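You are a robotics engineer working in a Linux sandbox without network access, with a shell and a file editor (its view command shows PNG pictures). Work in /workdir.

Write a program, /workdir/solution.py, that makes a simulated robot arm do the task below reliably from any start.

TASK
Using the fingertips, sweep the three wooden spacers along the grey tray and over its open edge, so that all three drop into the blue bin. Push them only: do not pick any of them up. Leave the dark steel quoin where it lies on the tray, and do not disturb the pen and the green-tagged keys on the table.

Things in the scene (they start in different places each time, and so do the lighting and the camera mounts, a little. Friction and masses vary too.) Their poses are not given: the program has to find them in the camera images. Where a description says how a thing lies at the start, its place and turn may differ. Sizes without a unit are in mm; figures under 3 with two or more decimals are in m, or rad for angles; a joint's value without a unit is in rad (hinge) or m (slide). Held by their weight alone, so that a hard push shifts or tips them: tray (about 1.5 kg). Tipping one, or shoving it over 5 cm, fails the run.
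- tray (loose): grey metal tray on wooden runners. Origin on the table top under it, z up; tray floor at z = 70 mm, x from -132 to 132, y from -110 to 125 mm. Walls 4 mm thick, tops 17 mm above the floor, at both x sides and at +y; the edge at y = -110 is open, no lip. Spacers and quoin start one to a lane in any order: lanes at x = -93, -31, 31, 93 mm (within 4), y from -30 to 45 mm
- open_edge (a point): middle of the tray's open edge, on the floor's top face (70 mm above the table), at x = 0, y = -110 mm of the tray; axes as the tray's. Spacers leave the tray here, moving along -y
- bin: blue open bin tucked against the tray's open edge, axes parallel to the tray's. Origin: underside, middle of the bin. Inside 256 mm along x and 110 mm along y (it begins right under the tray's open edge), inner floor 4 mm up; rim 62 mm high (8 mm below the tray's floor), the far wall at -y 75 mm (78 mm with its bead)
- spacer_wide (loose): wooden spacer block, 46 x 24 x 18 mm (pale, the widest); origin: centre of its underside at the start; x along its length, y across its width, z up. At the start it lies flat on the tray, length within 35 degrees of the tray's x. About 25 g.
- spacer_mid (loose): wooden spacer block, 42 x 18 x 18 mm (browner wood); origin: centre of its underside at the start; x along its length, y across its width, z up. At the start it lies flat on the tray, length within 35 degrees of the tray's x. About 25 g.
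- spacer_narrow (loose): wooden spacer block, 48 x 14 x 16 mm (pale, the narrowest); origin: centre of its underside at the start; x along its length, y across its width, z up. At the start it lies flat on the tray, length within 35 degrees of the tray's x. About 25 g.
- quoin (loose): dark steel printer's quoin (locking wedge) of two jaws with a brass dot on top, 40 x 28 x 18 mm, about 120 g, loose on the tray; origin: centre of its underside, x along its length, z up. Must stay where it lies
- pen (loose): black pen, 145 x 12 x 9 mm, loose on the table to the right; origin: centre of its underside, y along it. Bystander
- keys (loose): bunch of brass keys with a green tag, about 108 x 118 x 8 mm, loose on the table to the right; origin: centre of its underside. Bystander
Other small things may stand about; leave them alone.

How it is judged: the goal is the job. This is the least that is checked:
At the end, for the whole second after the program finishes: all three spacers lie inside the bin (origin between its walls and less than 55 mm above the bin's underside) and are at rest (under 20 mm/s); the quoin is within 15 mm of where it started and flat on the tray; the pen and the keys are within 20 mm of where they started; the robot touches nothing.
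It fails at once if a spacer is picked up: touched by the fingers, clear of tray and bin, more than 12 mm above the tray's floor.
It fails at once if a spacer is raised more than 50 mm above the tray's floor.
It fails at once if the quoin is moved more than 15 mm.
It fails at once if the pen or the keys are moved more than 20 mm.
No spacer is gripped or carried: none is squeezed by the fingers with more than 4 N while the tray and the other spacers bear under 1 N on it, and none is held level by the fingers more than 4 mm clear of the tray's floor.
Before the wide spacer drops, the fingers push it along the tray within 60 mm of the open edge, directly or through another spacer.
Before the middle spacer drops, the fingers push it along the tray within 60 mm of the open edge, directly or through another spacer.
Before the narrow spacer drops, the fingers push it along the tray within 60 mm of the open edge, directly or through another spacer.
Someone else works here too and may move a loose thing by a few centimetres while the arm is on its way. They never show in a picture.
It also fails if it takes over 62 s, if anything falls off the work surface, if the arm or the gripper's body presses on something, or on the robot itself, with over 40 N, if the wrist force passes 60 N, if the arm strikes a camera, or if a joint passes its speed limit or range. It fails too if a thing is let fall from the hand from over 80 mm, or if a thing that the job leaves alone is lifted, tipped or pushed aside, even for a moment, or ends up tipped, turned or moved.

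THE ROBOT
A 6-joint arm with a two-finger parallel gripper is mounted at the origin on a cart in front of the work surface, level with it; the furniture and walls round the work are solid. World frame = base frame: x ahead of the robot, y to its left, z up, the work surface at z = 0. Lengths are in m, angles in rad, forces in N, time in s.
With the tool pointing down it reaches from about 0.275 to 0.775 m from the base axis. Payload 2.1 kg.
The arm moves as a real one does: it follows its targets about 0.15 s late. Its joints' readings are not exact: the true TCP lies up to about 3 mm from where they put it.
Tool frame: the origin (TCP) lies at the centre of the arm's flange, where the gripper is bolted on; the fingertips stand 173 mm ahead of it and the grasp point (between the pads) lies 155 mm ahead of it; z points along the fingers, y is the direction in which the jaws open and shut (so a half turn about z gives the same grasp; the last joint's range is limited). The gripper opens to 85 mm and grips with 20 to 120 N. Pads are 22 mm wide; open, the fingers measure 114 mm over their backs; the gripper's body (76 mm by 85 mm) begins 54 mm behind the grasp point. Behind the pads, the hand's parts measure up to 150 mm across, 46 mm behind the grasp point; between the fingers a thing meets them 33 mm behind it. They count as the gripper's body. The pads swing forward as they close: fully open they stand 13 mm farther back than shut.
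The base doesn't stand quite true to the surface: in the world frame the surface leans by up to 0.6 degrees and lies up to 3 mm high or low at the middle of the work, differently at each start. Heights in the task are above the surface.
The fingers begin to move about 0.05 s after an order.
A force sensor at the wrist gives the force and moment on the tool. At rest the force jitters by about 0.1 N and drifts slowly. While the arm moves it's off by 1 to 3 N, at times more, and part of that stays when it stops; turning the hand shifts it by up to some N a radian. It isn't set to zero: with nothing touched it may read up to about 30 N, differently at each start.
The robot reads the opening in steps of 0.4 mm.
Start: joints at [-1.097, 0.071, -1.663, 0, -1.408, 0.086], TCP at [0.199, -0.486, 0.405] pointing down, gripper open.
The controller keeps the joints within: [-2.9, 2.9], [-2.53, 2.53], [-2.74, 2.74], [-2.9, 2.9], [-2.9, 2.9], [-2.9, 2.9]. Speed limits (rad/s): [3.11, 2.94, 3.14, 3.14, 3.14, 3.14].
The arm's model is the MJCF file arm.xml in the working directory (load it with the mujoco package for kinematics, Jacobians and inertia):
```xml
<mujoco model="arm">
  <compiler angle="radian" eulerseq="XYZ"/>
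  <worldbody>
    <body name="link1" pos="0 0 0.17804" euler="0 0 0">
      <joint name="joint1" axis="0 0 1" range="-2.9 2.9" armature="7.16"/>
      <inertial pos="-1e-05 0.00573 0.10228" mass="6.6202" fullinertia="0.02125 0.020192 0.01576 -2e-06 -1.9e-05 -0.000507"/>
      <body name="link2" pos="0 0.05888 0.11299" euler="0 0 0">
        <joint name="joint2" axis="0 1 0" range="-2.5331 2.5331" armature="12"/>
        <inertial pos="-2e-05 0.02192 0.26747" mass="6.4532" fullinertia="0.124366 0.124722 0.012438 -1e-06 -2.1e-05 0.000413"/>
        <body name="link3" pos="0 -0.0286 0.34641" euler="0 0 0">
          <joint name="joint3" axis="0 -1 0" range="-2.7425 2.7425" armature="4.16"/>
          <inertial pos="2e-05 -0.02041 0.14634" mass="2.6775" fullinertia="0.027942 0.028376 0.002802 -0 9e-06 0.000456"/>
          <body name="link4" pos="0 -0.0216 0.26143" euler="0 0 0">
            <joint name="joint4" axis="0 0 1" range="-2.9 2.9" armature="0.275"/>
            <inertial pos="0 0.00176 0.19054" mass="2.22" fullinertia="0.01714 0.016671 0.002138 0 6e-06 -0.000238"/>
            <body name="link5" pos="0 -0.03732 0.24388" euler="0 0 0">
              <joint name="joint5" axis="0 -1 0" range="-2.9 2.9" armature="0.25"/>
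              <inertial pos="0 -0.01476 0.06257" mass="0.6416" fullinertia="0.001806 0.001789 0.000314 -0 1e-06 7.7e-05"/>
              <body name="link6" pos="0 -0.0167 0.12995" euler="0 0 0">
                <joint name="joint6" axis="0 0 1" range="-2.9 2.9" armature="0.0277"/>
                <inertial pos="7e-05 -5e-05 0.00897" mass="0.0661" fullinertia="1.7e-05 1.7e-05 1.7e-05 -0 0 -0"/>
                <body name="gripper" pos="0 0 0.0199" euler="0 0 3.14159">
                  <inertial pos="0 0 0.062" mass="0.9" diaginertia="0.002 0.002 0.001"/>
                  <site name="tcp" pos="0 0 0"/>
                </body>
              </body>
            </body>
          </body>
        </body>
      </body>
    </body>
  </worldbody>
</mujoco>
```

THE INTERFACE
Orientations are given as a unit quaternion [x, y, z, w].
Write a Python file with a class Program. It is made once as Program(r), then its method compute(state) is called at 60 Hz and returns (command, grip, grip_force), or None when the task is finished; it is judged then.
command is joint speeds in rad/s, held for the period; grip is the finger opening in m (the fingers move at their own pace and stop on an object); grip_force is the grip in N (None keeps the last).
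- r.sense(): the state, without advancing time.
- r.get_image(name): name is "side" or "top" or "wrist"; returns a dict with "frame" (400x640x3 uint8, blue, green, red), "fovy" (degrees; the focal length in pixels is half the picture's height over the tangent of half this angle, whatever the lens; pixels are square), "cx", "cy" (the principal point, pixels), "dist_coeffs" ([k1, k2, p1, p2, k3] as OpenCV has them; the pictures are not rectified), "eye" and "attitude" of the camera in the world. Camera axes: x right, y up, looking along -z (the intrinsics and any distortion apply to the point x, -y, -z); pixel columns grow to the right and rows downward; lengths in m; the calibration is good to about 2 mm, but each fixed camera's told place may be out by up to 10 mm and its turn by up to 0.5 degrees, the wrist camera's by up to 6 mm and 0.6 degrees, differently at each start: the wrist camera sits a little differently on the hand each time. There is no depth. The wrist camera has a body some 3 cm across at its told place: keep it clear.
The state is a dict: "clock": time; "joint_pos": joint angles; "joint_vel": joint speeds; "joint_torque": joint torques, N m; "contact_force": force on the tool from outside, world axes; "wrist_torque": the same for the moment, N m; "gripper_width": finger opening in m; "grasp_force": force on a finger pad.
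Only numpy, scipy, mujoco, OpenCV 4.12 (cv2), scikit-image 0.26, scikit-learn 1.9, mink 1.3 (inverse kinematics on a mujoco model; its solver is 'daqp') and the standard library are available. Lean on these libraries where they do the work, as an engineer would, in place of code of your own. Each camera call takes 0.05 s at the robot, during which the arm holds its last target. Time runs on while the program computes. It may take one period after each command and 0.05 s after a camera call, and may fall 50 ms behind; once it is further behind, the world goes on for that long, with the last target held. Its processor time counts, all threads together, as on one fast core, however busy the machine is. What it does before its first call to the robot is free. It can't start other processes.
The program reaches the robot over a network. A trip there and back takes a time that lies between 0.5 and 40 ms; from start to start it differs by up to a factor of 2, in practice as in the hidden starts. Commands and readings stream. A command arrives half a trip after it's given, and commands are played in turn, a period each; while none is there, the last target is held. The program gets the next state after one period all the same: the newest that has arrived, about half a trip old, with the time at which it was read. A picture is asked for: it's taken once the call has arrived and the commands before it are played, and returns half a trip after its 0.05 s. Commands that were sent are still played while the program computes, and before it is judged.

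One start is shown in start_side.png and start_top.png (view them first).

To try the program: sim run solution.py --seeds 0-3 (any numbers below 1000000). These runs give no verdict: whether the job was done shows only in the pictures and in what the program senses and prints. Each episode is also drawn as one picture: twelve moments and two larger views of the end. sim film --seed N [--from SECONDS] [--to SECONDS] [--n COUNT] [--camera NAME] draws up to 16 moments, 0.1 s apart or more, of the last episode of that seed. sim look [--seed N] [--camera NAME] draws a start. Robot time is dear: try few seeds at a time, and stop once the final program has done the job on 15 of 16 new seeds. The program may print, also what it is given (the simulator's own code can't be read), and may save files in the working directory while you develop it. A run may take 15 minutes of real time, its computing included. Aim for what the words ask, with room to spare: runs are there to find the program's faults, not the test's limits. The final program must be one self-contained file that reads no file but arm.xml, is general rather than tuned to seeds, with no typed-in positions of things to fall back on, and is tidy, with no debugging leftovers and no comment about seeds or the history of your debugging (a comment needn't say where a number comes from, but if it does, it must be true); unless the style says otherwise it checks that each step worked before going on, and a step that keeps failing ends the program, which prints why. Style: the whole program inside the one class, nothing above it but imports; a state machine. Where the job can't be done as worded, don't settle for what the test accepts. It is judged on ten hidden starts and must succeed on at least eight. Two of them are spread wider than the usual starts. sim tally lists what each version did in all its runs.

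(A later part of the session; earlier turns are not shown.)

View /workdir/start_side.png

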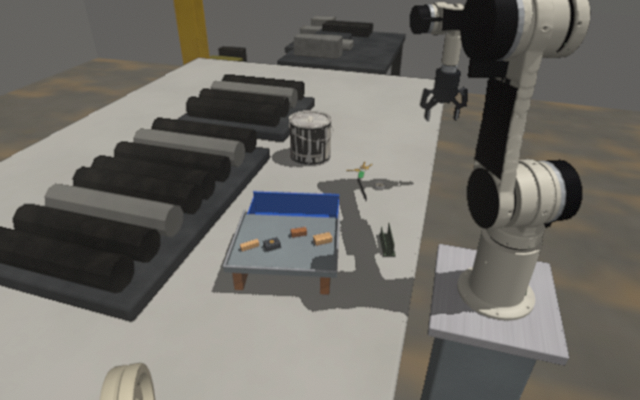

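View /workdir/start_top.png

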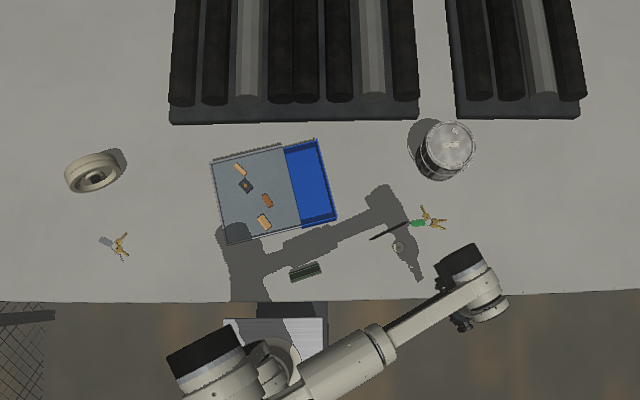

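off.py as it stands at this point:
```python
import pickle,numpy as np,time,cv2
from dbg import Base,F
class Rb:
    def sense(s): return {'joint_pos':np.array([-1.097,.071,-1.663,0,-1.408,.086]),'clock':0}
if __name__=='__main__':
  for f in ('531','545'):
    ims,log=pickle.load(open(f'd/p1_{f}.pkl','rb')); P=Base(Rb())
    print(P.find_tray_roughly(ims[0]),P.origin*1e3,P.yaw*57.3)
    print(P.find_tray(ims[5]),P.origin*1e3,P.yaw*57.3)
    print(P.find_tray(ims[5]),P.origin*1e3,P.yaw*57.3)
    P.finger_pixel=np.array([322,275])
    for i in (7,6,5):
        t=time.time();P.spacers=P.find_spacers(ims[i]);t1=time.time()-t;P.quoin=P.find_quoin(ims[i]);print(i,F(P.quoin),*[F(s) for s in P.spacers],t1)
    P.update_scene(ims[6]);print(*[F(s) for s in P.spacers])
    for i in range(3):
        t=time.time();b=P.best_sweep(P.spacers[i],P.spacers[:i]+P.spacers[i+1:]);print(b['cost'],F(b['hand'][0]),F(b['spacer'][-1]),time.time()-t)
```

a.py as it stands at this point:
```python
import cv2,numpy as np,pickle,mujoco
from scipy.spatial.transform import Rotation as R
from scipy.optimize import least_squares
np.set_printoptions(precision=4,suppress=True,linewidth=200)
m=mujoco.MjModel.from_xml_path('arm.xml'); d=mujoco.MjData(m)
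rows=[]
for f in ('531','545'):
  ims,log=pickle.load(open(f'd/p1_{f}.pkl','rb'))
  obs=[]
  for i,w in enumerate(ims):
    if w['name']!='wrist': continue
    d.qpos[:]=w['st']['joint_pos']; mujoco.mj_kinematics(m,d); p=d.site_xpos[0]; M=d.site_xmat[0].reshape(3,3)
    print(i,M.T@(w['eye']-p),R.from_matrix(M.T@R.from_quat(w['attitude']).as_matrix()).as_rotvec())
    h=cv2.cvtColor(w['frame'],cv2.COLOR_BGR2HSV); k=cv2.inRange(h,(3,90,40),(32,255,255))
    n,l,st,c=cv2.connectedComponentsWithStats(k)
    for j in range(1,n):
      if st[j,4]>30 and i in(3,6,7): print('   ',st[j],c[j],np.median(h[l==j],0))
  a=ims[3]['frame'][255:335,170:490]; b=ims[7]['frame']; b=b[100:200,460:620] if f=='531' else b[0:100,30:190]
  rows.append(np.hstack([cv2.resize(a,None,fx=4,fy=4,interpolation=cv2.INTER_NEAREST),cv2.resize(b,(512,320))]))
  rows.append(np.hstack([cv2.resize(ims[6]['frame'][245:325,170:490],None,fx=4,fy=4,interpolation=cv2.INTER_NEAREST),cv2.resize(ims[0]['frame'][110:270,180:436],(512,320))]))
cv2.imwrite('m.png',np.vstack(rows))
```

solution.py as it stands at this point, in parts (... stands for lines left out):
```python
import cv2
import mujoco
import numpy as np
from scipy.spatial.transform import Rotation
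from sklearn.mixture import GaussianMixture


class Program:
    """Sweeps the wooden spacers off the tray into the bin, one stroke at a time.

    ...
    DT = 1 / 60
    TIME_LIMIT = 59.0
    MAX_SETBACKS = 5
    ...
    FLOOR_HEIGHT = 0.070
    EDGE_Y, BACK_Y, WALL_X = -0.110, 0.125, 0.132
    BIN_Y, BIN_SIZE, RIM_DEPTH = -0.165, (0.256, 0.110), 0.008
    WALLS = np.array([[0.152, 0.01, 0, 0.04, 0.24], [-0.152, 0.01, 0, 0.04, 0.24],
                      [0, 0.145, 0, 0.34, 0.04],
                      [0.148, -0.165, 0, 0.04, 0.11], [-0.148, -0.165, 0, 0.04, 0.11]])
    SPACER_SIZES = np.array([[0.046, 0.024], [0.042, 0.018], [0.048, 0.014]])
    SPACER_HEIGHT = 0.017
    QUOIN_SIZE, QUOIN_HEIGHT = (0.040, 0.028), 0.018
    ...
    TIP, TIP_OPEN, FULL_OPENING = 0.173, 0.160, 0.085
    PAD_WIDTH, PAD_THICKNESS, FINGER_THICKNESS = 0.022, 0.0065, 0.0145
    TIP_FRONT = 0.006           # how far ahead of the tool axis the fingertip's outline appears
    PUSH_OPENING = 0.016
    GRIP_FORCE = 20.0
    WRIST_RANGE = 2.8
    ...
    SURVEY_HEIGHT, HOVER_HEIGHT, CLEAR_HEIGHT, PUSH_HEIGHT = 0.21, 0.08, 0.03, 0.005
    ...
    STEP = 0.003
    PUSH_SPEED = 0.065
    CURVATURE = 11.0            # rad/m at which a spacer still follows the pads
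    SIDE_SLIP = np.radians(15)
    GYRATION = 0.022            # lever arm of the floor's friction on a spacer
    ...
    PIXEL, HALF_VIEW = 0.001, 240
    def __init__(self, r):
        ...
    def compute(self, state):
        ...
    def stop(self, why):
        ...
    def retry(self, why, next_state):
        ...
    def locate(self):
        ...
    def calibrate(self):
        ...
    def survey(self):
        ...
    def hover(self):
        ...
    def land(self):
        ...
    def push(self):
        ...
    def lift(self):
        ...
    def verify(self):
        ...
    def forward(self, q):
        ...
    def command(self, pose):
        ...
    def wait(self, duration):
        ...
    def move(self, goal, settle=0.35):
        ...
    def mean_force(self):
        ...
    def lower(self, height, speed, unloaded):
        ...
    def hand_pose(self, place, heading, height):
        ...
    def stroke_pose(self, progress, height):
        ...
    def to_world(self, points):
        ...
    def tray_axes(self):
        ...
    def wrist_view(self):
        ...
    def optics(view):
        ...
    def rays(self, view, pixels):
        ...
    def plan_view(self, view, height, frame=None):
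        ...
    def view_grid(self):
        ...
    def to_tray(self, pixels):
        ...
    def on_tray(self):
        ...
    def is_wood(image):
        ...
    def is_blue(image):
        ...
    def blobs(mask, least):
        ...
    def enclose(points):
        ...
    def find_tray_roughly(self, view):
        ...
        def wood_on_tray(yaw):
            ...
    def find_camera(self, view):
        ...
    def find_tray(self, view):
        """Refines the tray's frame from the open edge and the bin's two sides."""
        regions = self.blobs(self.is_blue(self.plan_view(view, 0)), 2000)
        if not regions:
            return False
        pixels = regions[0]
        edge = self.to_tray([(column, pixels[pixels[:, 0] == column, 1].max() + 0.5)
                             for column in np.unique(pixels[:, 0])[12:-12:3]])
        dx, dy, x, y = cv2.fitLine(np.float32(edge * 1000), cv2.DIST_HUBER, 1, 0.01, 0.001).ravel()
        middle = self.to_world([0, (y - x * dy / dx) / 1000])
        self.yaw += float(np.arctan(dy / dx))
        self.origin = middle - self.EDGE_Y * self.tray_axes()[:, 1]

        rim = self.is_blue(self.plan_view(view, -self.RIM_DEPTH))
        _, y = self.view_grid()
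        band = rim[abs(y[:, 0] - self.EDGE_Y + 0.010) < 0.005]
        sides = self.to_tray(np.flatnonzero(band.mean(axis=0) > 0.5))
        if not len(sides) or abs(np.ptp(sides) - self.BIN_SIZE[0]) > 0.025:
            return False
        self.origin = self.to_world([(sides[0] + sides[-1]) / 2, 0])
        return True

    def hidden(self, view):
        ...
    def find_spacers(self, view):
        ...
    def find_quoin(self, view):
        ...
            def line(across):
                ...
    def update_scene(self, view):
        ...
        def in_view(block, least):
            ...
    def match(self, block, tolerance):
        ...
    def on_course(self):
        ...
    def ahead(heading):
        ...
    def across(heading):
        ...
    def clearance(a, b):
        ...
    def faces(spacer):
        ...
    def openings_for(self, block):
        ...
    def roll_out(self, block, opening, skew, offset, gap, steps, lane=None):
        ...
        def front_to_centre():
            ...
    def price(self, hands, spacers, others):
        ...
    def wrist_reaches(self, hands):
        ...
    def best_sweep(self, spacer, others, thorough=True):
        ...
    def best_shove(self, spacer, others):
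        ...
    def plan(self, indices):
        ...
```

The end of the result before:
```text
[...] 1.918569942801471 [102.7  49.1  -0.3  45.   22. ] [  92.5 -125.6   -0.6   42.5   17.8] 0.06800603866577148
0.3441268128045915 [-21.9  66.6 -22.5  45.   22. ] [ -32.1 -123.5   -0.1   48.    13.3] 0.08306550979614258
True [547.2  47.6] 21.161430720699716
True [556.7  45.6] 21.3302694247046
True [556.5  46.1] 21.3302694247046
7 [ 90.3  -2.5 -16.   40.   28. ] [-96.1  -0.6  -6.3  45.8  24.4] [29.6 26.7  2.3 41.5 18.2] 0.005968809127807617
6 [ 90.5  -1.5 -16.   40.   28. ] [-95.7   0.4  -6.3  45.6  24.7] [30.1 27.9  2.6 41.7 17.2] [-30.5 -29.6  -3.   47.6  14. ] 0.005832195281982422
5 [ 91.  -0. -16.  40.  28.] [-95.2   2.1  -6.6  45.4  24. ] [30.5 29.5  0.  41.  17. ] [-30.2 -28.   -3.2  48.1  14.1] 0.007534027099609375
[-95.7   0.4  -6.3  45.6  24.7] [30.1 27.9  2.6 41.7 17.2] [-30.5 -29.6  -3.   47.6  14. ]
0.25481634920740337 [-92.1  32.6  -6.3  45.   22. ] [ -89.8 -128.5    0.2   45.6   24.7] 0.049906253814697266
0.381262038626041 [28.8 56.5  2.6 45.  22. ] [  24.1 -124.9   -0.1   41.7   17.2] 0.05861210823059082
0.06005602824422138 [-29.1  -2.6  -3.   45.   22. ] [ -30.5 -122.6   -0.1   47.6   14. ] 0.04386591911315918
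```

```bash
cd /workdir; python - <<'E'
s=open('solution.py').read()
a=s.index('        dx, dy, x, y = cv2.fitLine'); b=s.index('        self.origin = middle')
s=s[:a]+'''        slope, y = least_squares(lambda line: (np.polyval(line, edge[:, 0]) - edge[:, 1]) / self.PIXEL,
                                 [0, np.median(edge[:, 1])], loss="cauchy").x
        middle = self.to_world([0, y])
        self.yaw += np.arctan(slope)
'''+s[b:]
s=s.replace("from scipy.spatial","from scipy.optimize import least_squares\nfrom scipy.spatial")
open('solution.py','w').write(s)
E
python mkdbg.py; python off.py | grep True; sim run dbg.py --seeds 0-2
```

```text
True [530.9  33.6] -5.6303661871176995
True [524.2  43. ] -5.603998979889862
True [523.   43.2] -5.249381407588953
True [547.2  47.6] 21.161430720699716
True [556.6  45.6] 21.397789395502976
True [556.5  46. ] 21.376281635403764
seed 0: ran (30.6 s, 0.23 s of it while the program computed)
  peaks (forces smoothed over 0.04 s; joint_speed as a share of its limit): {'wrist_N': 10.21, 'joint_speed': 0.45}
  printed:
    cam True [-1.1  2.3 -2. ] [328. 276.]
    3.6 survey Q [-92.1  40.3  -4.   40.   28. ] S [ 34.2 -26.2  15.5  46.1  23.9] [ 97.3  12.7 -33.7  41.9  17.5] [-31.2  41.9 -21.8  46.8  12.6]
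         cost 0.09 hand [25.6  4.5 15.5] end [  33.9 -128.6    0.5] room 75.1
    4.9 hover Q [-92.1  40.3  -4.   40.   28. ] S [ 32.  -27.1  15.9  46.7  23.9] [ 95.7  12.  -34.4  42.8  17.7] [-31.2  41.9 -21.8  46.8  12.6]
         cost 0.09 hand [23.3  3.6 15.9] end [  31.8 -126.5    0.6] room 72.8
         dev (-0 -0 0) (1 -2 -0) (1 1 2) (2 -1 0)
    11.9 survey Q [-90.4  38.   -6.   40.   28. ] S [ 95.6  10.4 -33.7  41.   16.9] [-30.5  39.5 -22.4  46.6  12.3]
         cost 0.40 hand [-20.5  63.7 -22.4] end [ -30.4 -122.9   -0. ] room 15.4
    13.2 hover Q [-90.1  36.6  -2.   40.   28. ] S [ 95.9   8.5 -34.4  40.4  17. ] [-30.6  38.  -22.3  46.8  12.5]
         cost 0.43 hand [-20.6  62.2 -22.3] end [ -30.6 -121.5   -0.1] room 15.2
         dev (-0 -0 0) (-0 -1 -0) (0 0 2) (-1 1 0) (-0 1 1) (-1 -0 1) (-1 -0 0)
    20.2 survey Q [-90.3  38.5  -6.   40.   28. ] S [ 95.7  10.7 -34.5  41.4  16.9]
         cost 1.35 hand [103.1  45.9  -0.1] end [  90.  -122.6   -0.6] room 145.6
    21.4 hover Q [-90.3  38.5  -6.   40.   28. ] S [ 95.2   9.8 -33.7  41.   17.2]
         cost 1.21 hand [102.2  45.2   0.7] end [  89.5 -123.4   -0.6] room 145.3
         dev (-0 -1 -0) (-0 -1 -1) (-0 1 -2) (0 -1 1) (1 -1 1) (1 1 0)
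    Done at 29.2 s: the spacers are in the bin.
    origin [524.7  42.5] yaw -5.4 floor 75.7 file 284455
seed 1: ran (30.97 s, 0.19 s of it while the program computed)
  peaks (forces smoothed over 0.04 s; joint_speed as a share of its limit): {'wrist_N': 9.8, 'joint_speed': 0.33}
  printed:
    cam True [ 3.8  0.6 -4.2] [316.5 273. ]
    4.0 survey Q [ 89.9  -1.4 -16.   40.   28. ] S [-94.    1.4  -6.3  44.8  23.4] [30.4 28.2  2.2 41.2 16.6] [-29.7 -28.6  -3.5  47.3  13.3]
         cost 0.07 hand [-28.   -2.   -3.5] end [ -29.6 -121.6   -0.1] room 71.5
    5.3 hover Q [ 89.5  -3.4 -14.   40.   28. ] S [-93.5  -0.2  -6.3  44.8  23.2] [-30.  -30.5  -3.7  46.7  12.5] [30.4 28.2  2.2 41.2 16.6]
         cost 0.07 hand [-28.3  -4.3  -3.7] end [ -29.9 -120.5   -0.1] room 72.0
         dev (0 -1 0) (0 -2 0) (0 1 -2) (0 -1 0)
    12.8 survey Q [ 88.9  -1.1 -16.   40.   28. ] S [-94.4   0.4  -5.7  44.6  23.3] [29.3 27.9  2.9 41.1 16.5]
         cost 0.15 hand [-91.2  31.9  -5.7] end [ -88.5 -128.4    0.3] room 132.3
    14.0 hover Q [ 88.9  -1.1 -16.   40.   28. ] S [-94.5  -1.6  -6.3  45.4  23.1] [27.5 25.6  2.7 39.7 16.6]
         cost 0.15 hand [-91.   29.8  -6.3] end [ -88.6 -127.4    0.3] room 132.3
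         dev (0 -1 -0) (-0 -1 -0) (-0 -1 -0) (-1 -1 0) (-1 -0 -2)
    20.5 survey Q [ 89.7  -1.8 -16.   40.   28. ] S [30.3 27.7  2.3 41.1 16.5]
         cost 0.18 hand [29.2 55.9  2.3] end [  17.5 -124.2   -0.3] room 22.9
    21.6 hover Q [ 88.8  -2.7 -16.   40.   28. ] S [29.9 26.4  2.3 40.5 16.4]
         cost 0.19 hand [28.8 54.5  2.3] end [  17.1 -122.6   -0.4] room 22.3
         dev (-0 -1 0) (0 -1 -2) (1 1 2) (1 -1 2) (1 -1 0) (1 1 0) (1 -1 2)
    Done at 29.6 s: the spacers are in the bin.
    origin [553.1  46.1] yaw 21.2 floor 71.6 file 290291
seed 2: ran (31.71 s, 0.28 s of it while the program computed)
  peaks (forces smoothed over 0.04 s; joint_speed as a share of its limit): {'wrist_N': 8.47, 'joint_speed': 0.45}
  printed:
    cam True [-0.2  2.4  0.1] [325.5 275. ]
    3.7 survey Q [-92.1  26.  -22.   40.   28. ] S [-32.4  20.7 -30.5  45.6  23.8] [ 31.6  21.2 -24.8  42.1  17.1] [97.7 21.7  9.  46.7 12.9]
         cost 0.23 hand [ 43.6  47.1 -24.8] end [  31.7 -123.4   -0.1] room 74.4
    5.1 hover Q [-90.3  25.3 -22.   40.   28. ] S [-30.3  19.6 -31.   45.8  24. ] [ 33.7  20.3 -24.2  41.9  17.4] [99.9 20.8  9.  46.4 13.2]
         cost 0.22 hand [ 45.5  46.5 -24.2] end [  33.8 -124.3   -0.2] room 74.7
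         dev (1 -0 -0) (0 -2 -0) (1 1 -2) (0 -1 2) (-0 -1 -0) (-0 1 1)
    13.3 survey Q [-91.6  24.1 -22.   40.   28. ] S [-32.5  19.  -31.   45.1  23.5] [96.1 20.7  9.5 46.  12.8]
         cost 0.22 hand [91.7 46.7  9.5] end [  90.1 -123.2   -0.1] room 137.1
    14.6 hover Q [-91.6  24.1 -22.   40.   28. ] S [-32.7  19.2 -31.   46.   24. ] [97.3 20.9  9.2 46.7 12.6]
         cost 0.27 hand [93.1 46.8  9.2] end [  91.4 -123.    -0.1] room 138.3
         dev (1 -0 0) (1 -1 -0) (1 1 -1) (2 1 -0) (2 -1 -1) (2 1 1)
    21.3 survey Q [-90.8  24.4 -22.   40.   28. ] S [-31.7  19.1 -31.   45.3  23.5]
         cost 0.58 hand [-15.4  46.4 -31. ] end [ -31.6 -126.1   -0.3] room 12.6
    22.5 hover Q [-88.3  23.4 -22.   40.   28. ] S [-29.2  17.6 -31.   45.6  23.2]
         cost 0.57 hand [-13.   44.7 -31. ] end [ -29.1 -127.6   -0.2] room 12.6
         dev (0 -0 0) (0 -1 0) (1 1 -1) (1 -1 2) (-1 -1 -0) (-0 1 1)
    Done at 30.4 s: the spacers are in the bin.
    origin [529.2  54.1] yaw -3.7 floor 73.4 file 266380
seed 0 drawn, picture: /workdir/pics/film_6_0.png
seed 1 drawn, picture: /workdir/pics/film_6_1.png
seed 2 drawn, picture: /workdir/pics/film_6_2.png
3 run
```

View /workdir/pics/film_6_0.png

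```bash
cd /workdir; cat > sheet.py <<'E'
import sys,pickle,cv2,numpy as np
r=pickle.load(open(f'd/r{sys.argv[1]}.pkl','rb'))
T=[]
for v in r:
    f=cv2.resize(v['frame'],(320,200),interpolation=cv2.INTER_AREA); cv2.putText(f,'%s %.1f'%(v['state'],v['t']),(4,194),0,.5,(0,255,0)); T.append(f)
while len(T)%6: T.append(T[0]*0)
cv2.imwrite('m.png',np.vstack([np.hstack(T[i:i+6]) for i in range(0,len(T),6)]))
E
python sheet.py 284455
```

View /workdir/m.png

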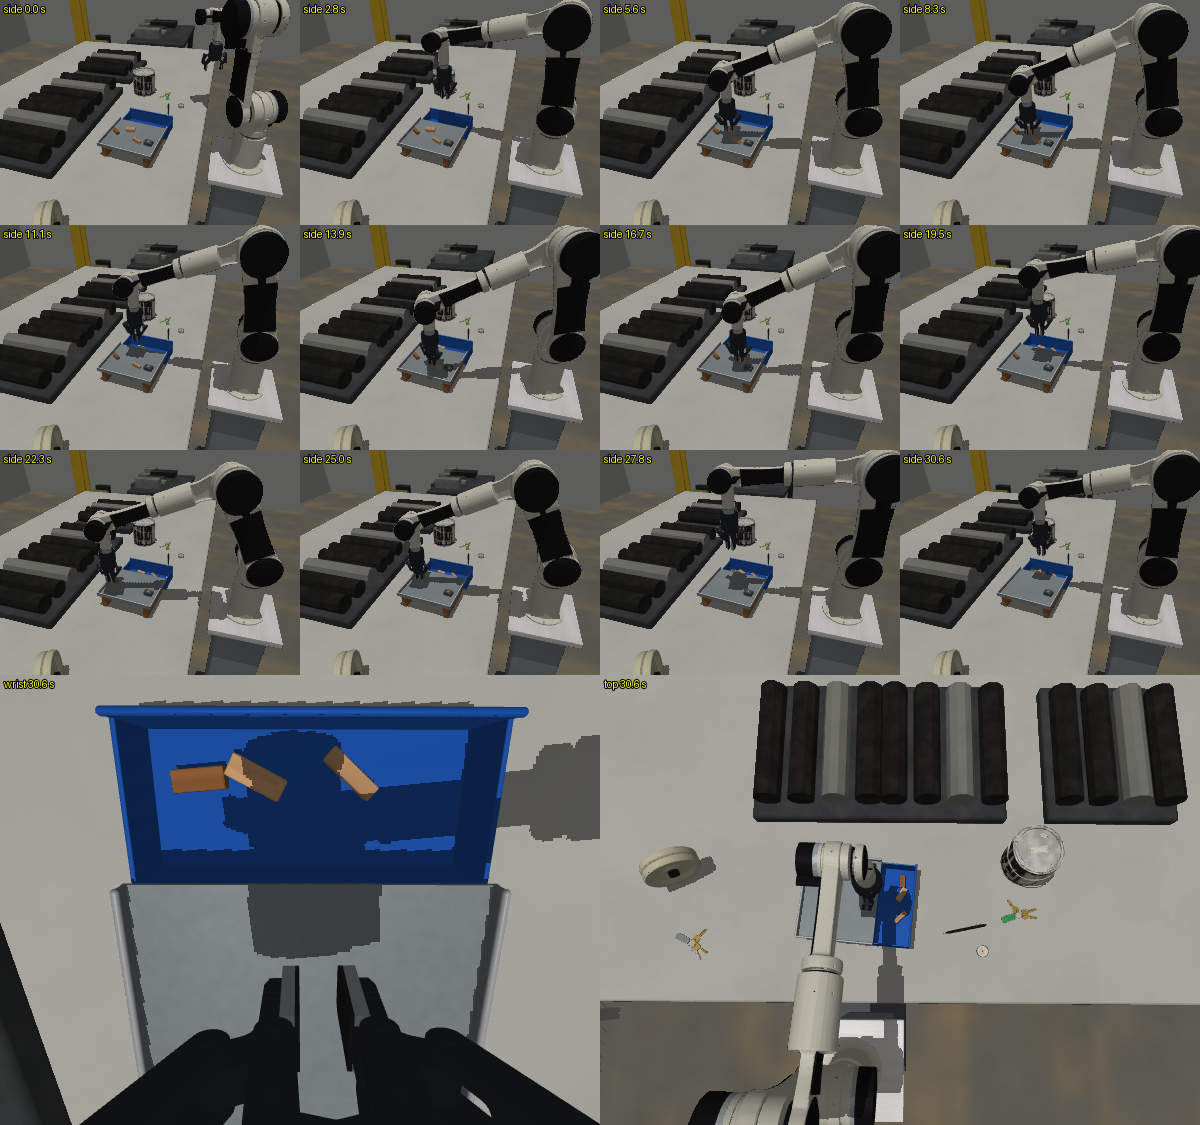

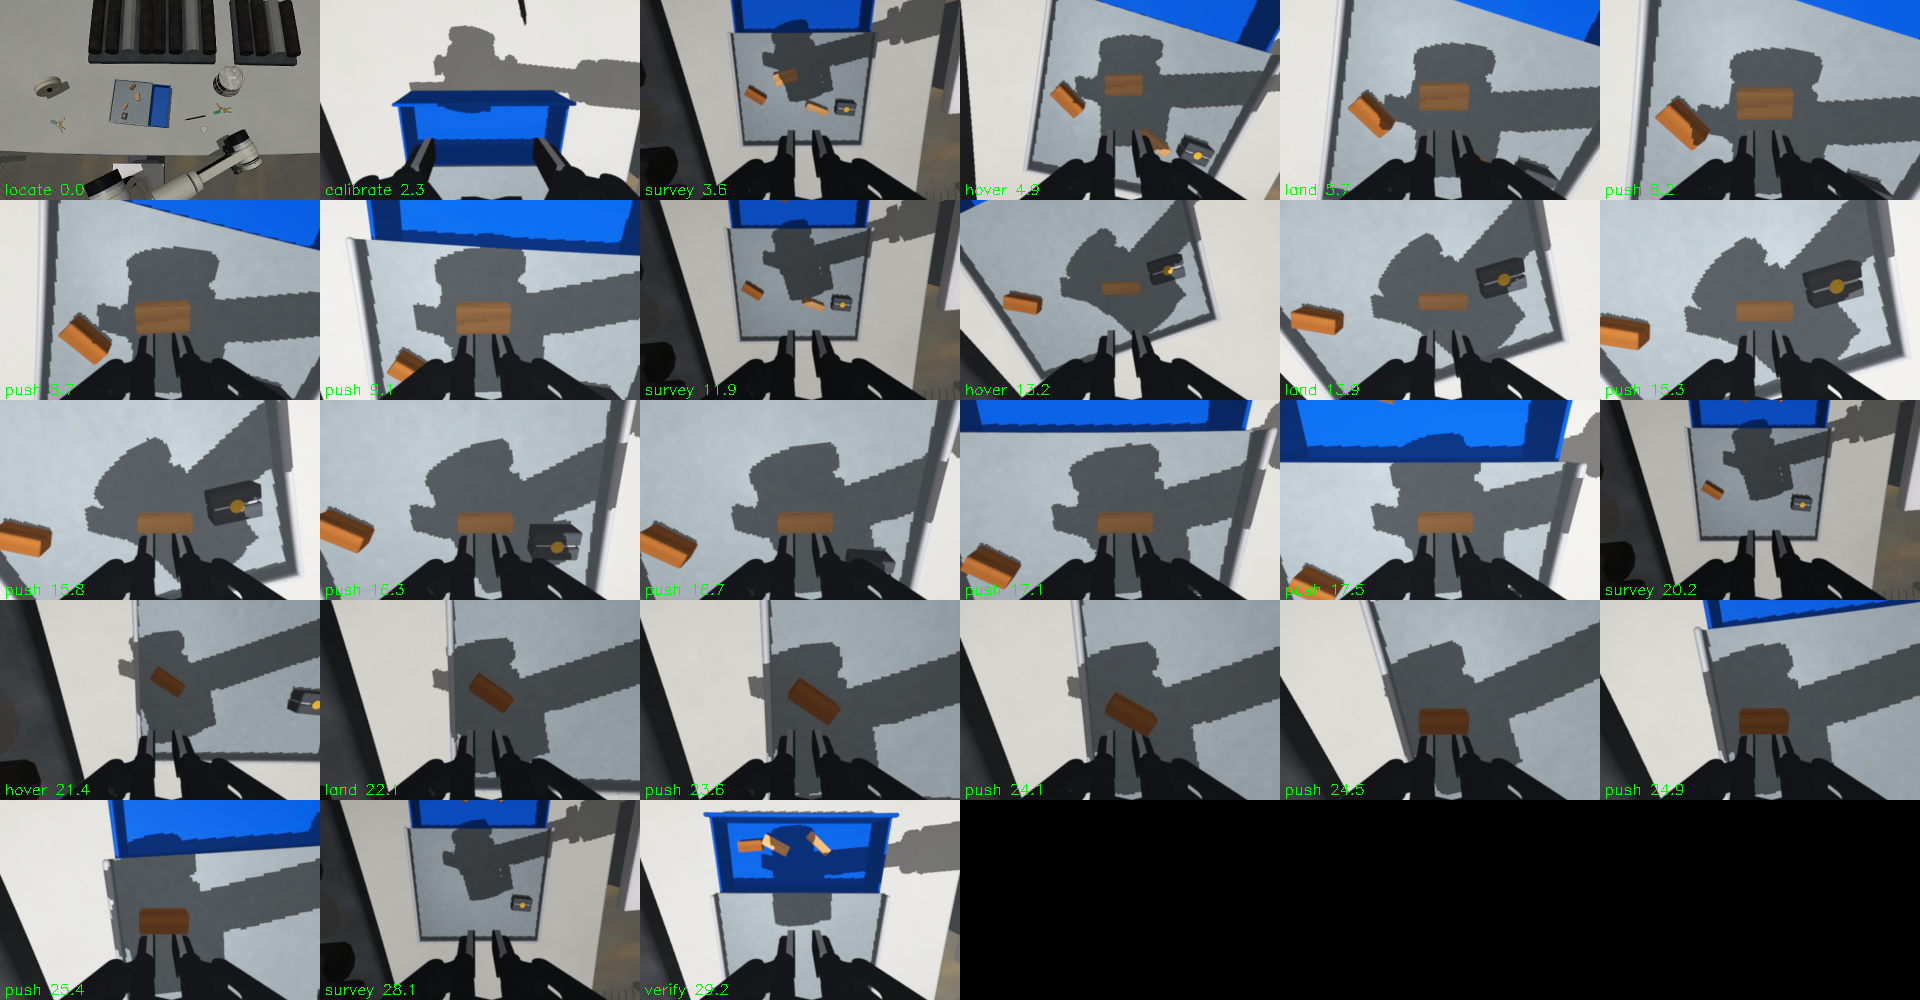

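```bash
cd /workdir; cat > chk.py <<'E'
import sys,glob
from off import *
from scipy.spatial.transform import Rotation as R
def load(P,v):
    v=dict(v); P.origin,P.yaw,P.floor,P.finger_pixel=v['origin'],v['yaw'],v['floor'],v['fp']
    if v['err'] is not None and v['name']=='wrist': v['eye']=v['eye']+R.from_quat(v['attitude']).apply(v['err'])
    return v
if __name__=='__main__':
 for f in (['d/r%s.pkl'%a for a in sys.argv[1:]] or glob.glob('d/r*.pkl')):
    r=pickle.load(open(f,'rb')); P=Base(Rb()); print(f)
    P.find_tray_roughly(r[0]); o=P.origin.copy(); y=P.yaw
    w=P.is_wood(P.plan_view(r[0],.017))&P.on_tray()
    print(' top',*[P.to_tray(b.mean(0))*1e3 for b in P.blobs(w,40)],'dtray',(r[-1]['origin']-o)*1e3,'%.1f'%((r[-1]['yaw']-y)*57.3))
    v=load(P,r[2]); P.find_tray(v); print(' srv',*[s[:2]*1e3 for s in P.find_spacers(v)])
    out=[]
    for v in r[3:]:
        v=load(P,v); q=P.find_quoin(v)
        if q is not None: out.append('%s(%.0f %.0f %.0f)'%(v['state'][0],*F(q)[:3]))
    print(' Q',*out)
E
python chk.py
```

```bash
cd /workdir; sim run dbg.py --seeds 3-6
```

```text
d/r290291.pkl
 top [-92.9   1.8] [30.3 29.4] [-29.8 -27.4] [92.5  1.3] dtray [ 5.9 -1.5] 0.0
 srv [-94.    1.4] [30.4 28.2] [-29.7 -28.6]
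 Q h(90 -3 -14) l(89 -4 -10) p(87 -6 -8) p(88 -6 -8) p(88 -6 -6) s(90 -2 -16) h(86 -3 -12) s(89 -1 -16) h(89 -3 -16) l(88 -3 -18) p(88 -4 -18) p(88 -4 -14) p(89 -5 -10) p(89 -5 -8) p(89 -7 40) s(90 -2 -16) v(90 -5 20)
d/r266380.pkl
 top [-32.   21.6] [31.4 22.7] [97.4 23.4] [-90.5  28.4] dtray [-11.2   5.8] -0.5
 srv [-32.4  20.7] [31.6 21.2] [97.7 21.7]
 Q h(-90 25 -22) l(-90 25 -22) p(-86 23 -26) p(-88 23 -26) p(-89 24 -16) p(-88 23 0) s(-91 25 -22) h(-92 24 -22) s(-91 24 -22) h(-88 23 -22) l(-88 23 -22) p(-87 22 -22) p(-88 22 -20) p(-88 22 -28) s(-91 24 -22)
d/r284455.pkl
 top [ 34.6 -25.1] [96.4 13.1] [-30.   42.3] [-89.1  43.1] dtray [-6.1  8.9] 0.2
 srv [ 34.2 -26.2] [97.3 12.7] [-31.2  41.9]
 Q h(-96 40 -8) s(-90 38 -6) h(-90 37 -2) l(-90 36 -4) p(-90 36 -4) p(-90 36 -2) p(-91 36 2) s(-90 38 -6) h(-89 38 -8) s(-90 38 -6)
```

```text
seed 3: ran (31.96 s, 0.23 s of it while the program computed)
  peaks (forces smoothed over 0.04 s; joint_speed as a share of its limit): {'wrist_N': 11.09, 'joint_speed': 0.34}
  printed:
    cam True [ 0.5 -1.5 -4.2] [324.5 268. ]
    3.9 survey Q [-30.6 -21.6 -12.   40.   28. ] S [ 28.9  14.5 -22.9  46.6  23.9] [-97.5   2.    0.   39.   16. ] [89.6 19.6 31.6 47.  13.2]
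         cost 0.39 hand [-97.5  30.    0. ] end [ -97.5 -124.     0. ] room 22.0
    5.2 hover Q [-31.8 -23.6 -14.   40.   28. ] S [ 28.2  12.3 -22.8  45.1  23.3] [-98.5   0.5   0.   41.   17. ] [89.6 19.6 31.6 47.  13.2]
         cost 0.53 hand [-98.5  29.    0. ] end [ -92.7 -125.2    0.3] room 16.9
         dev (-0 -1 2) (-0 -1 0) (-0 -1 0) (-1 -1 -0) (-1 -0 -3) (-1 -1 -1)
    13.7 survey Q [-30.8 -21.9 -14.   40.   28. ] S [ 28.8  14.1 -22.8  46.5  24. ] [89.8 18.9 31.8 46.9 13.6]
         cost 0.60 hand [75.7 41.7 31.8] end [  89.8 -122.7   -0. ] room 73.7
    15.0 hover Q [-32.9 -23.3 -14.   40.   28. ] S [ 25.9  12.6 -23.2  45.6  24. ] [87.  17.4 31.6 47.5 13.2]
         cost 0.51 hand [73.1 40.  31.6] end [  87.  -121.2   -0. ] room 72.9
         dev (0 -1 0) (0 -1 -0) (0 -1 0) (-0 0 -2) (1 0 -1) (1 -1 0)
    21.6 survey Q [-30.4 -21.2 -14.   40.   28. ] S [ 29.1  14.3 -22.8  46.8  24.1]
         cost 0.80 hand [ 39.4  46.8 -14.2] end [  35.2 -128.5   -0.1] room 12.3
    22.8 hover Q [-30.1 -22.6 -14.   40.   28. ] S [ 29.6  13.  -23.6  45.8  23.6]
         cost 0.73 hand [ 40.3  45.2 -15. ] end [  35.7 -126.8   -0.1] room 13.0
         dev (-0 -1 0) (-0 -1 0) (-0 -0 1) (0 -1 11) (-2 0 1) (-1 -0 1)
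    Done at 30.6 s: the spacers are in the bin.
    origin [578.1  -5.6] yaw 10.6 floor 69.5 file 269889
seed 4: ran (30.9 s, 0.21 s of it while the program computed)
  peaks (forces smoothed over 0.04 s; joint_speed as a share of its limit): {'wrist_N': 10.88, 'joint_speed': 0.41}
  printed:
    cam True [ 1.9 -4.7 -2.1] [321.  259.5]
    3.7 survey Q [96.9 39.1  8.  40.  28. ] S [-27.6  11.2 -21.8  44.8  22.5] [-92.5  -1.    0.   39.   16. ] [30.7 28.9 -9.  46.8 11.8]
         cost 0.11 hand [-92.5  27.    0. ] end [ -92.5 -124.     0. ] room 145.4
    5.0 hover Q [96.9 39.1  8.  40.  28. ] S [-28.    9.2 -22.6  45.2  22.5] [-91.5  -3.    0.   41.   16. ] [29.5 26.7 -9.5 44.9 11.8]
         cost 0.11 hand [-91.5  25.    0. ] end [ -91.5 -123.     0. ] room 144.7
         dev (-0 -1 -2) (0 -2 0) (0 -0 0) (0 -0 0) (0 -0 0)
    12.7 survey Q [95.5 37.1  8.  40.  28. ] S [-27.3   9.6 -22.5  44.3  22.4] [30.2 27.2 -9.5 46.4 11.3]
         cost 0.40 hand [34.4 52.5 -9.5] end [  30.2 -119.9   -0. ] room 17.1
    13.9 hover Q [96.2 36.   6.  40.  28. ] S [-25.5   8.3 -21.8  43.1  23.2] [31.9 26.1 -9.1 46.1 11.8]
         cost 0.43 hand [36.  51.7 -9.1] end [  31.9 -120.9   -0. ] room 16.5
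         dev (0 -1 -0) (0 -2 0) (-0 1 -1) (-0 1 1) (-0 -1 1) (0 1 0) (0 1 0)
    20.7 survey Q [95.6 36.8  6.  40.  28. ] S [-27.3   9.2 -22.6  44.5  22.4]
         cost 0.12 hand [-15.3  37.9 -22.6] end [ -27.1 -126.6   -0.3] room 65.1
    21.9 hover Q [95.6 36.8  6.  40.  28. ] S [-25.5   7.6 -22.4  44.3  22.1]
         cost 0.12 hand [-13.7  36.3 -22.4] end [ -25.4 -125.1   -0.3] room 63.7
         dev (0 -1 0) (-0 -1 -0) (-0 1 -2) (-1 -1 2) (-1 -0 0) (-1 -1 1)
    Done at 29.6 s: the spacers are in the bin.
    origin [574.5  18.2] yaw -3.3 floor 74.5 file 290009
seed 5: ran (32.03 s, 0.21 s of it while the program computed)
  peaks (forces smoothed over 0.04 s; joint_speed as a share of its limit): {'wrist_N': 9.05, 'joint_speed': 0.4}
  printed:
    cam True [-0.8 -6.3 -0.7] [327. 255.]
    4.2 survey Q [ 31.1  44.3 -30.   40.   28. ] S [ 93.4   8.2 -32.8  46.5  23.1] [-35.1  46.7 -18.4  41.1  16.4] [-97.1  -0.3  23.8  47.1  11.4]
         cost 0.41 hand [-26.2  73.5 -18.4] end [ -35.1 -124.7   -0.1] room 16.3
    5.5 hover Q [ 32.8  42.1 -30.   40.   28. ] S [ 95.1   5.6 -31.4  45.   22.9] [-33.1  44.4 -18.4  42.1  17.1] [-97.1  -0.3  23.8  47.1  11.4]
         cost 0.40 hand [-24.   71.4 -18.4] end [ -39.  -123.6   -0.2] room 17.8
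         dev (0 0 -0) (0 -2 -0) (0 -1 -0) (0 -1 -0) (0 -0 -0) (0 1 -0) (1 -1 1)
    13.9 survey Q [ 30.6  41.8 -30.   40.   28. ] S [ 92.    6.4 -31.8  45.4  22.1] [-95.7  -1.9  23.4  46.6  11.5]
         cost 0.78 hand [-98.3  29.8  -2.4] end [ -89.9 -121.4    0.5] room 81.7
    15.2 hover Q [ 29.7  39.4 -38.   40.   28. ] S [-96.   -4.2  24.   46.5  12.2] [ 92.    6.4 -31.8  45.4  22.1]
         cost 0.83 hand [-99.1  27.7  -1.8] end [ -90.3 -120.8    0.5] room 81.4
         dev (0 -1 -0) (0 -1 -0) (1 1 2) (0 1 -1) (0 1 -1) (1 0 -2)
    21.6 survey Q [ 31.7  41.7 -30.   40.   28. ] S [ 92.8   5.8 -31.8  45.4  22.1]
         cost 1.06 hand [99.9 43.4  2.6] end [  87.2 -127.6   -0.7] room 21.3
    22.8 hover Q [ 32.5  42.2 -30.   40.   28. ] S [ 93.7   6.  -31.8  44.9  23.2]
         cost 1.17 hand [101.   44.2   2.6] end [  88.1 -127.4   -0.8] room 21.6
         dev (0 -0 0) (0 -0 -0) (1 -0 0) (2 -1 0) (1 -0 -0) (1 -1 0)
    Done at 30.7 s: the spacers are in the bin.
    origin [531.6 199.8] yaw 1.9 floor 74.9 file 257991
seed 6: ran (30.96 s, 0.21 s of it while the program computed)
  peaks (forces smoothed over 0.04 s; joint_speed as a share of its limit): {'wrist_N': 7.15, 'joint_speed': 0.36}
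  printed:
    cam True [-1.1 -0.1 -5.5] [328.5 272. ]
    4.2 survey Q [-90.3  18.9  -4.   40.   28. ] S [-30.  -19.5 -11.3  45.7  23.3] [ 90.5 -13.4  24.   40.6  17.1] [27.2 45.1 19.8 47.2 11.7]
         cost 0.18 hand [78.9 12.6 24. ] end [  90.4 -125.1    0.4] room 124.2
    5.5 hover Q [-90.3  18.9  -4.   40.   28. ] S [-34.  -21.2 -11.3  45.9  24.3] [ 87.7 -14.8  24.1  42.3  16.7] [27.2 45.1 19.8 47.2 11.7]
         cost 0.15 hand [76.1 11.1 24.1] end [  87.5 -123.4    0.4] room 121.5
         dev (0 -0 -1) (1 -2 0) (1 2 2) (1 -1 -2) (2 -1 0)
    13.0 survey Q [-88.4  16.9  -4.   40.   28. ] S [-29.1 -21.1 -11.6  45.3  23.2] [27.4 43.  20.  46.8 11.6]
         cost 0.22 hand [-22.7   9.9 -11.6] end [ -28.9 -126.3   -0.3] room 21.0
    14.2 hover Q [-87.5  15.5  -6.   40.   28. ] S [-28.1 -22.6 -11.6  45.5  23. ] [27.4 43.  20.  46.8 11.6]
         cost 0.18 hand [-21.8   8.3 -11.6] end [ -28.  -127.8   -0.3] room 21.6
         dev (0 -1 0) (0 -1 -0) (0 -2 1) (-0 -1 2) (0 -0 1)
    20.3 survey Q [-88.5  17.5  -6.   40.   28. ] S [27.4 43.4 19.7 46.6 11.6]
         cost 0.10 hand [18.7 67.7 19.7] end [  27.4 -121.9    0. ] room 69.5
    21.4 hover Q [-89.5  16.2  -4.   40.   28. ] S [26.7 41.8 19.4 46.9 12. ]
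         cost 0.10 hand [18.  66.3 19.4] end [  26.7 -120.5    0. ] room 70.5
         dev (0 -1 -0) (0 -1 0) (0 1 -0) (1 1 2) (1 1 -1) (2 1 1) (1 1 1)
    Done at 29.6 s: the spacers are in the bin.
    origin [573.4 170.5] yaw 4.9 floor 74.5 file 273647
seed 3 drawn, picture: /workdir/pics/film_10_3.png
seed 4 drawn, picture: /workdir/pics/film_10_4.png
seed 5 drawn, picture: /workdir/pics/film_10_5.png
seed 6 drawn, picture: /workdir/pics/film_10_6.png
4 run
```

```bash
cd /workdir; cat > ba.py <<'E'
from chk import *
from scipy.optimize import least_squares
mount=np.array([0.0804,-0.0064,0.0308]); Rm=R.from_rotvec([2.0465,2.0458,0.3338])
tiles=[]
for f in sorted(glob.glob('d/r*.pkl')):
    r=pickle.load(open(f,'rb')); P=Base(Rb()); obs=[]; gaps=[]; T=[]
    for v0 in r[3:]:
        v=load(P,v0); Rt=(R.from_quat(v['attitude'])*Rm.inv()); tcp=v0['eye']-Rt.apply(mount)
        q=P.find_quoin(v)
        if q is not None and v['state'] in('survey','hover','land') and not P.hidden(v)[int(q[1]*1e3+240)-15:int(q[1]*1e3+240)+15,int(q[0]*1e3+240)-15:int(q[0]*1e3+240)+15].any():
            w=np.r_[P.to_world(q[:2]),P.floor+.018]; d=w-v['eye']; obs.append((v['eye'],R.from_quat(v['attitude']),Rt,R.from_quat(v['attitude']).inv().apply(d/np.linalg.norm(d))))
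            t=P.plan_view(v,.018); c=(q[:2]*1e3+240); t=cv2.resize(cv2.getRectSubPix(t,(64,64),tuple(c)),(192,192),interpolation=cv2.INTER_CUBIC)
            cv2.polylines(t,[np.int32(cv2.boxPoints(((96,96),(120,84),q[2]*57.3)))],True,(0,255,0)); T.append(t)
        if v['state']=='push' and v['prog']>15:
            S=P.find_spacers(v); i=np.argmin([np.linalg.norm(s[:2]-v['stroke']['spacer'][int(v['prog']),:2]) for s in S]); s=S[i]
            W=P.SPACER_SIZES[np.argmin(abs(P.SPACER_SIZES-s[3:]-[.001,.0015]).sum(1)),1]
            gaps.append(Rt.inv().apply(np.r_[P.to_world(s[:2]),P.floor]-tcp)[0]-W/2)
    tiles.append(np.hstack((T+[T[0]*0]*9)[:9]))
    def res(x):
        o=[]
        for e,Rc,Rt,d in obs:
            p=(Rc*R.from_rotvec(x[6:9])).inv().apply(x[:3]-e-Rt.apply([x[3],x[4],0])); o+=list((p[:2]/p[2]-d[:2]/d[2])*339)
        return np.r_[o,x[6:9]/.005]
    s=least_squares(res,np.r_[w,np.zeros(6)],loss='soft_l1')
    print(f,len(obs),'dcam',s.x[3:5]*1e3,'dot z-floor %.1f'%((s.x[2]-P.floor)*1e3),'rot',s.x[6:9]*57.3,'rms %.2f'%np.std(s.fun),'face at %.1f'%(np.median(gaps)*1e3))
cv2.imwrite('m.png',np.vstack(tiles))
E
python ba.py; python chk.py | grep -v Q
```

View /workdir/m.png

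```text
d/r257991.pkl 8 dcam [4.  2.6] dot z-floor 15.8 rot [0.1 0.1 0.4] rms 0.48 face at 8.0
d/r266380.pkl 7 dcam [6.  1.7] dot z-floor 16.2 rot [-0.1  0.1  0.2] rms 0.34 face at 8.4
d/r269889.pkl 9 dcam [ 1.9 -0.7] dot z-floor 17.1 rot [ 0.5 -0.2  0.2] rms 0.49 face at 7.4
d/r273647.pkl 7 dcam [ 3.8 -0.7] dot z-floor 16.9 rot [ 0.3 -0.  -0. ] rms 0.33 face at 8.2
d/r284455.pkl 5 dcam [1.7 3.9] dot z-floor 16.1 rot [ 0. -0. -0.] rms 0.07 face at 8.8
d/r290009.pkl 6 dcam [4.4 1.6] dot z-floor 11.9 rot [ 0.3  0.1 -0.1] rms 0.35 face at 7.4
d/r290291.pkl 7 dcam [12.8 -0.1] dot z-floor 12.5 rot [0.5 0.  0. ] rms 0.44 face at 7.7
d/r269889.pkl
 top [29.2 16.1] [-97.5   3.9] [89.  21.1] [-29.  -19.2] dtray [-1.6 17.3] -0.1
 srv [28.9 14.5] [-97.5   2. ] [89.6 19.6]
d/r290291.pkl
 top [-92.9   1.8] [30.3 29.4] [-29.8 -27.4] [92.5  1.3] dtray [ 5.9 -1.5] 0.0
 srv [-94.    1.4] [30.4 28.2] [-29.7 -28.6]
d/r273647.pkl
 top [-31.2 -19. ] [ 88.5 -12.6] [25.2 44.8] [-89.1  21.6] dtray [-2.9 10.8] -0.6
 srv [-30.  -19.5] [ 90.5 -13.4] [27.2 45.1]
d/r290009.pkl
 top [-28.   12.1] [-91.4  -0.4] [29. 30.] [97.8 42. ] dtray [ 5.9 10.5] 0.7
 srv [-27.6  11.2] [-92.5  -1. ] [30.7 28.9]
d/r266380.pkl
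 top [-32.   21.6] [31.4 22.7] [97.4 23.4] [-90.5  28.4] dtray [-11.2   5.8] -0.5
 srv [-32.4  20.7] [31.6 21.2] [97.7 21.7]
d/r284455.pkl
 top [ 34.6 -25.1] [96.4 13.1] [-30.   42.3] [-89.1  43.1] dtray [-6.1  8.9] 0.2
 srv [ 34.2 -26.2] [97.3 12.7] [-31.2  41.9]
d/r257991.pkl
 top [92.8  7.4] [-32.6  45.7] [-94.9  -1. ] [33.4 45.4] dtray [-1.9 10.1] -0.2
 srv [93.4  8.2] [-35.1  46.7] [-97.1  -0.3]
```

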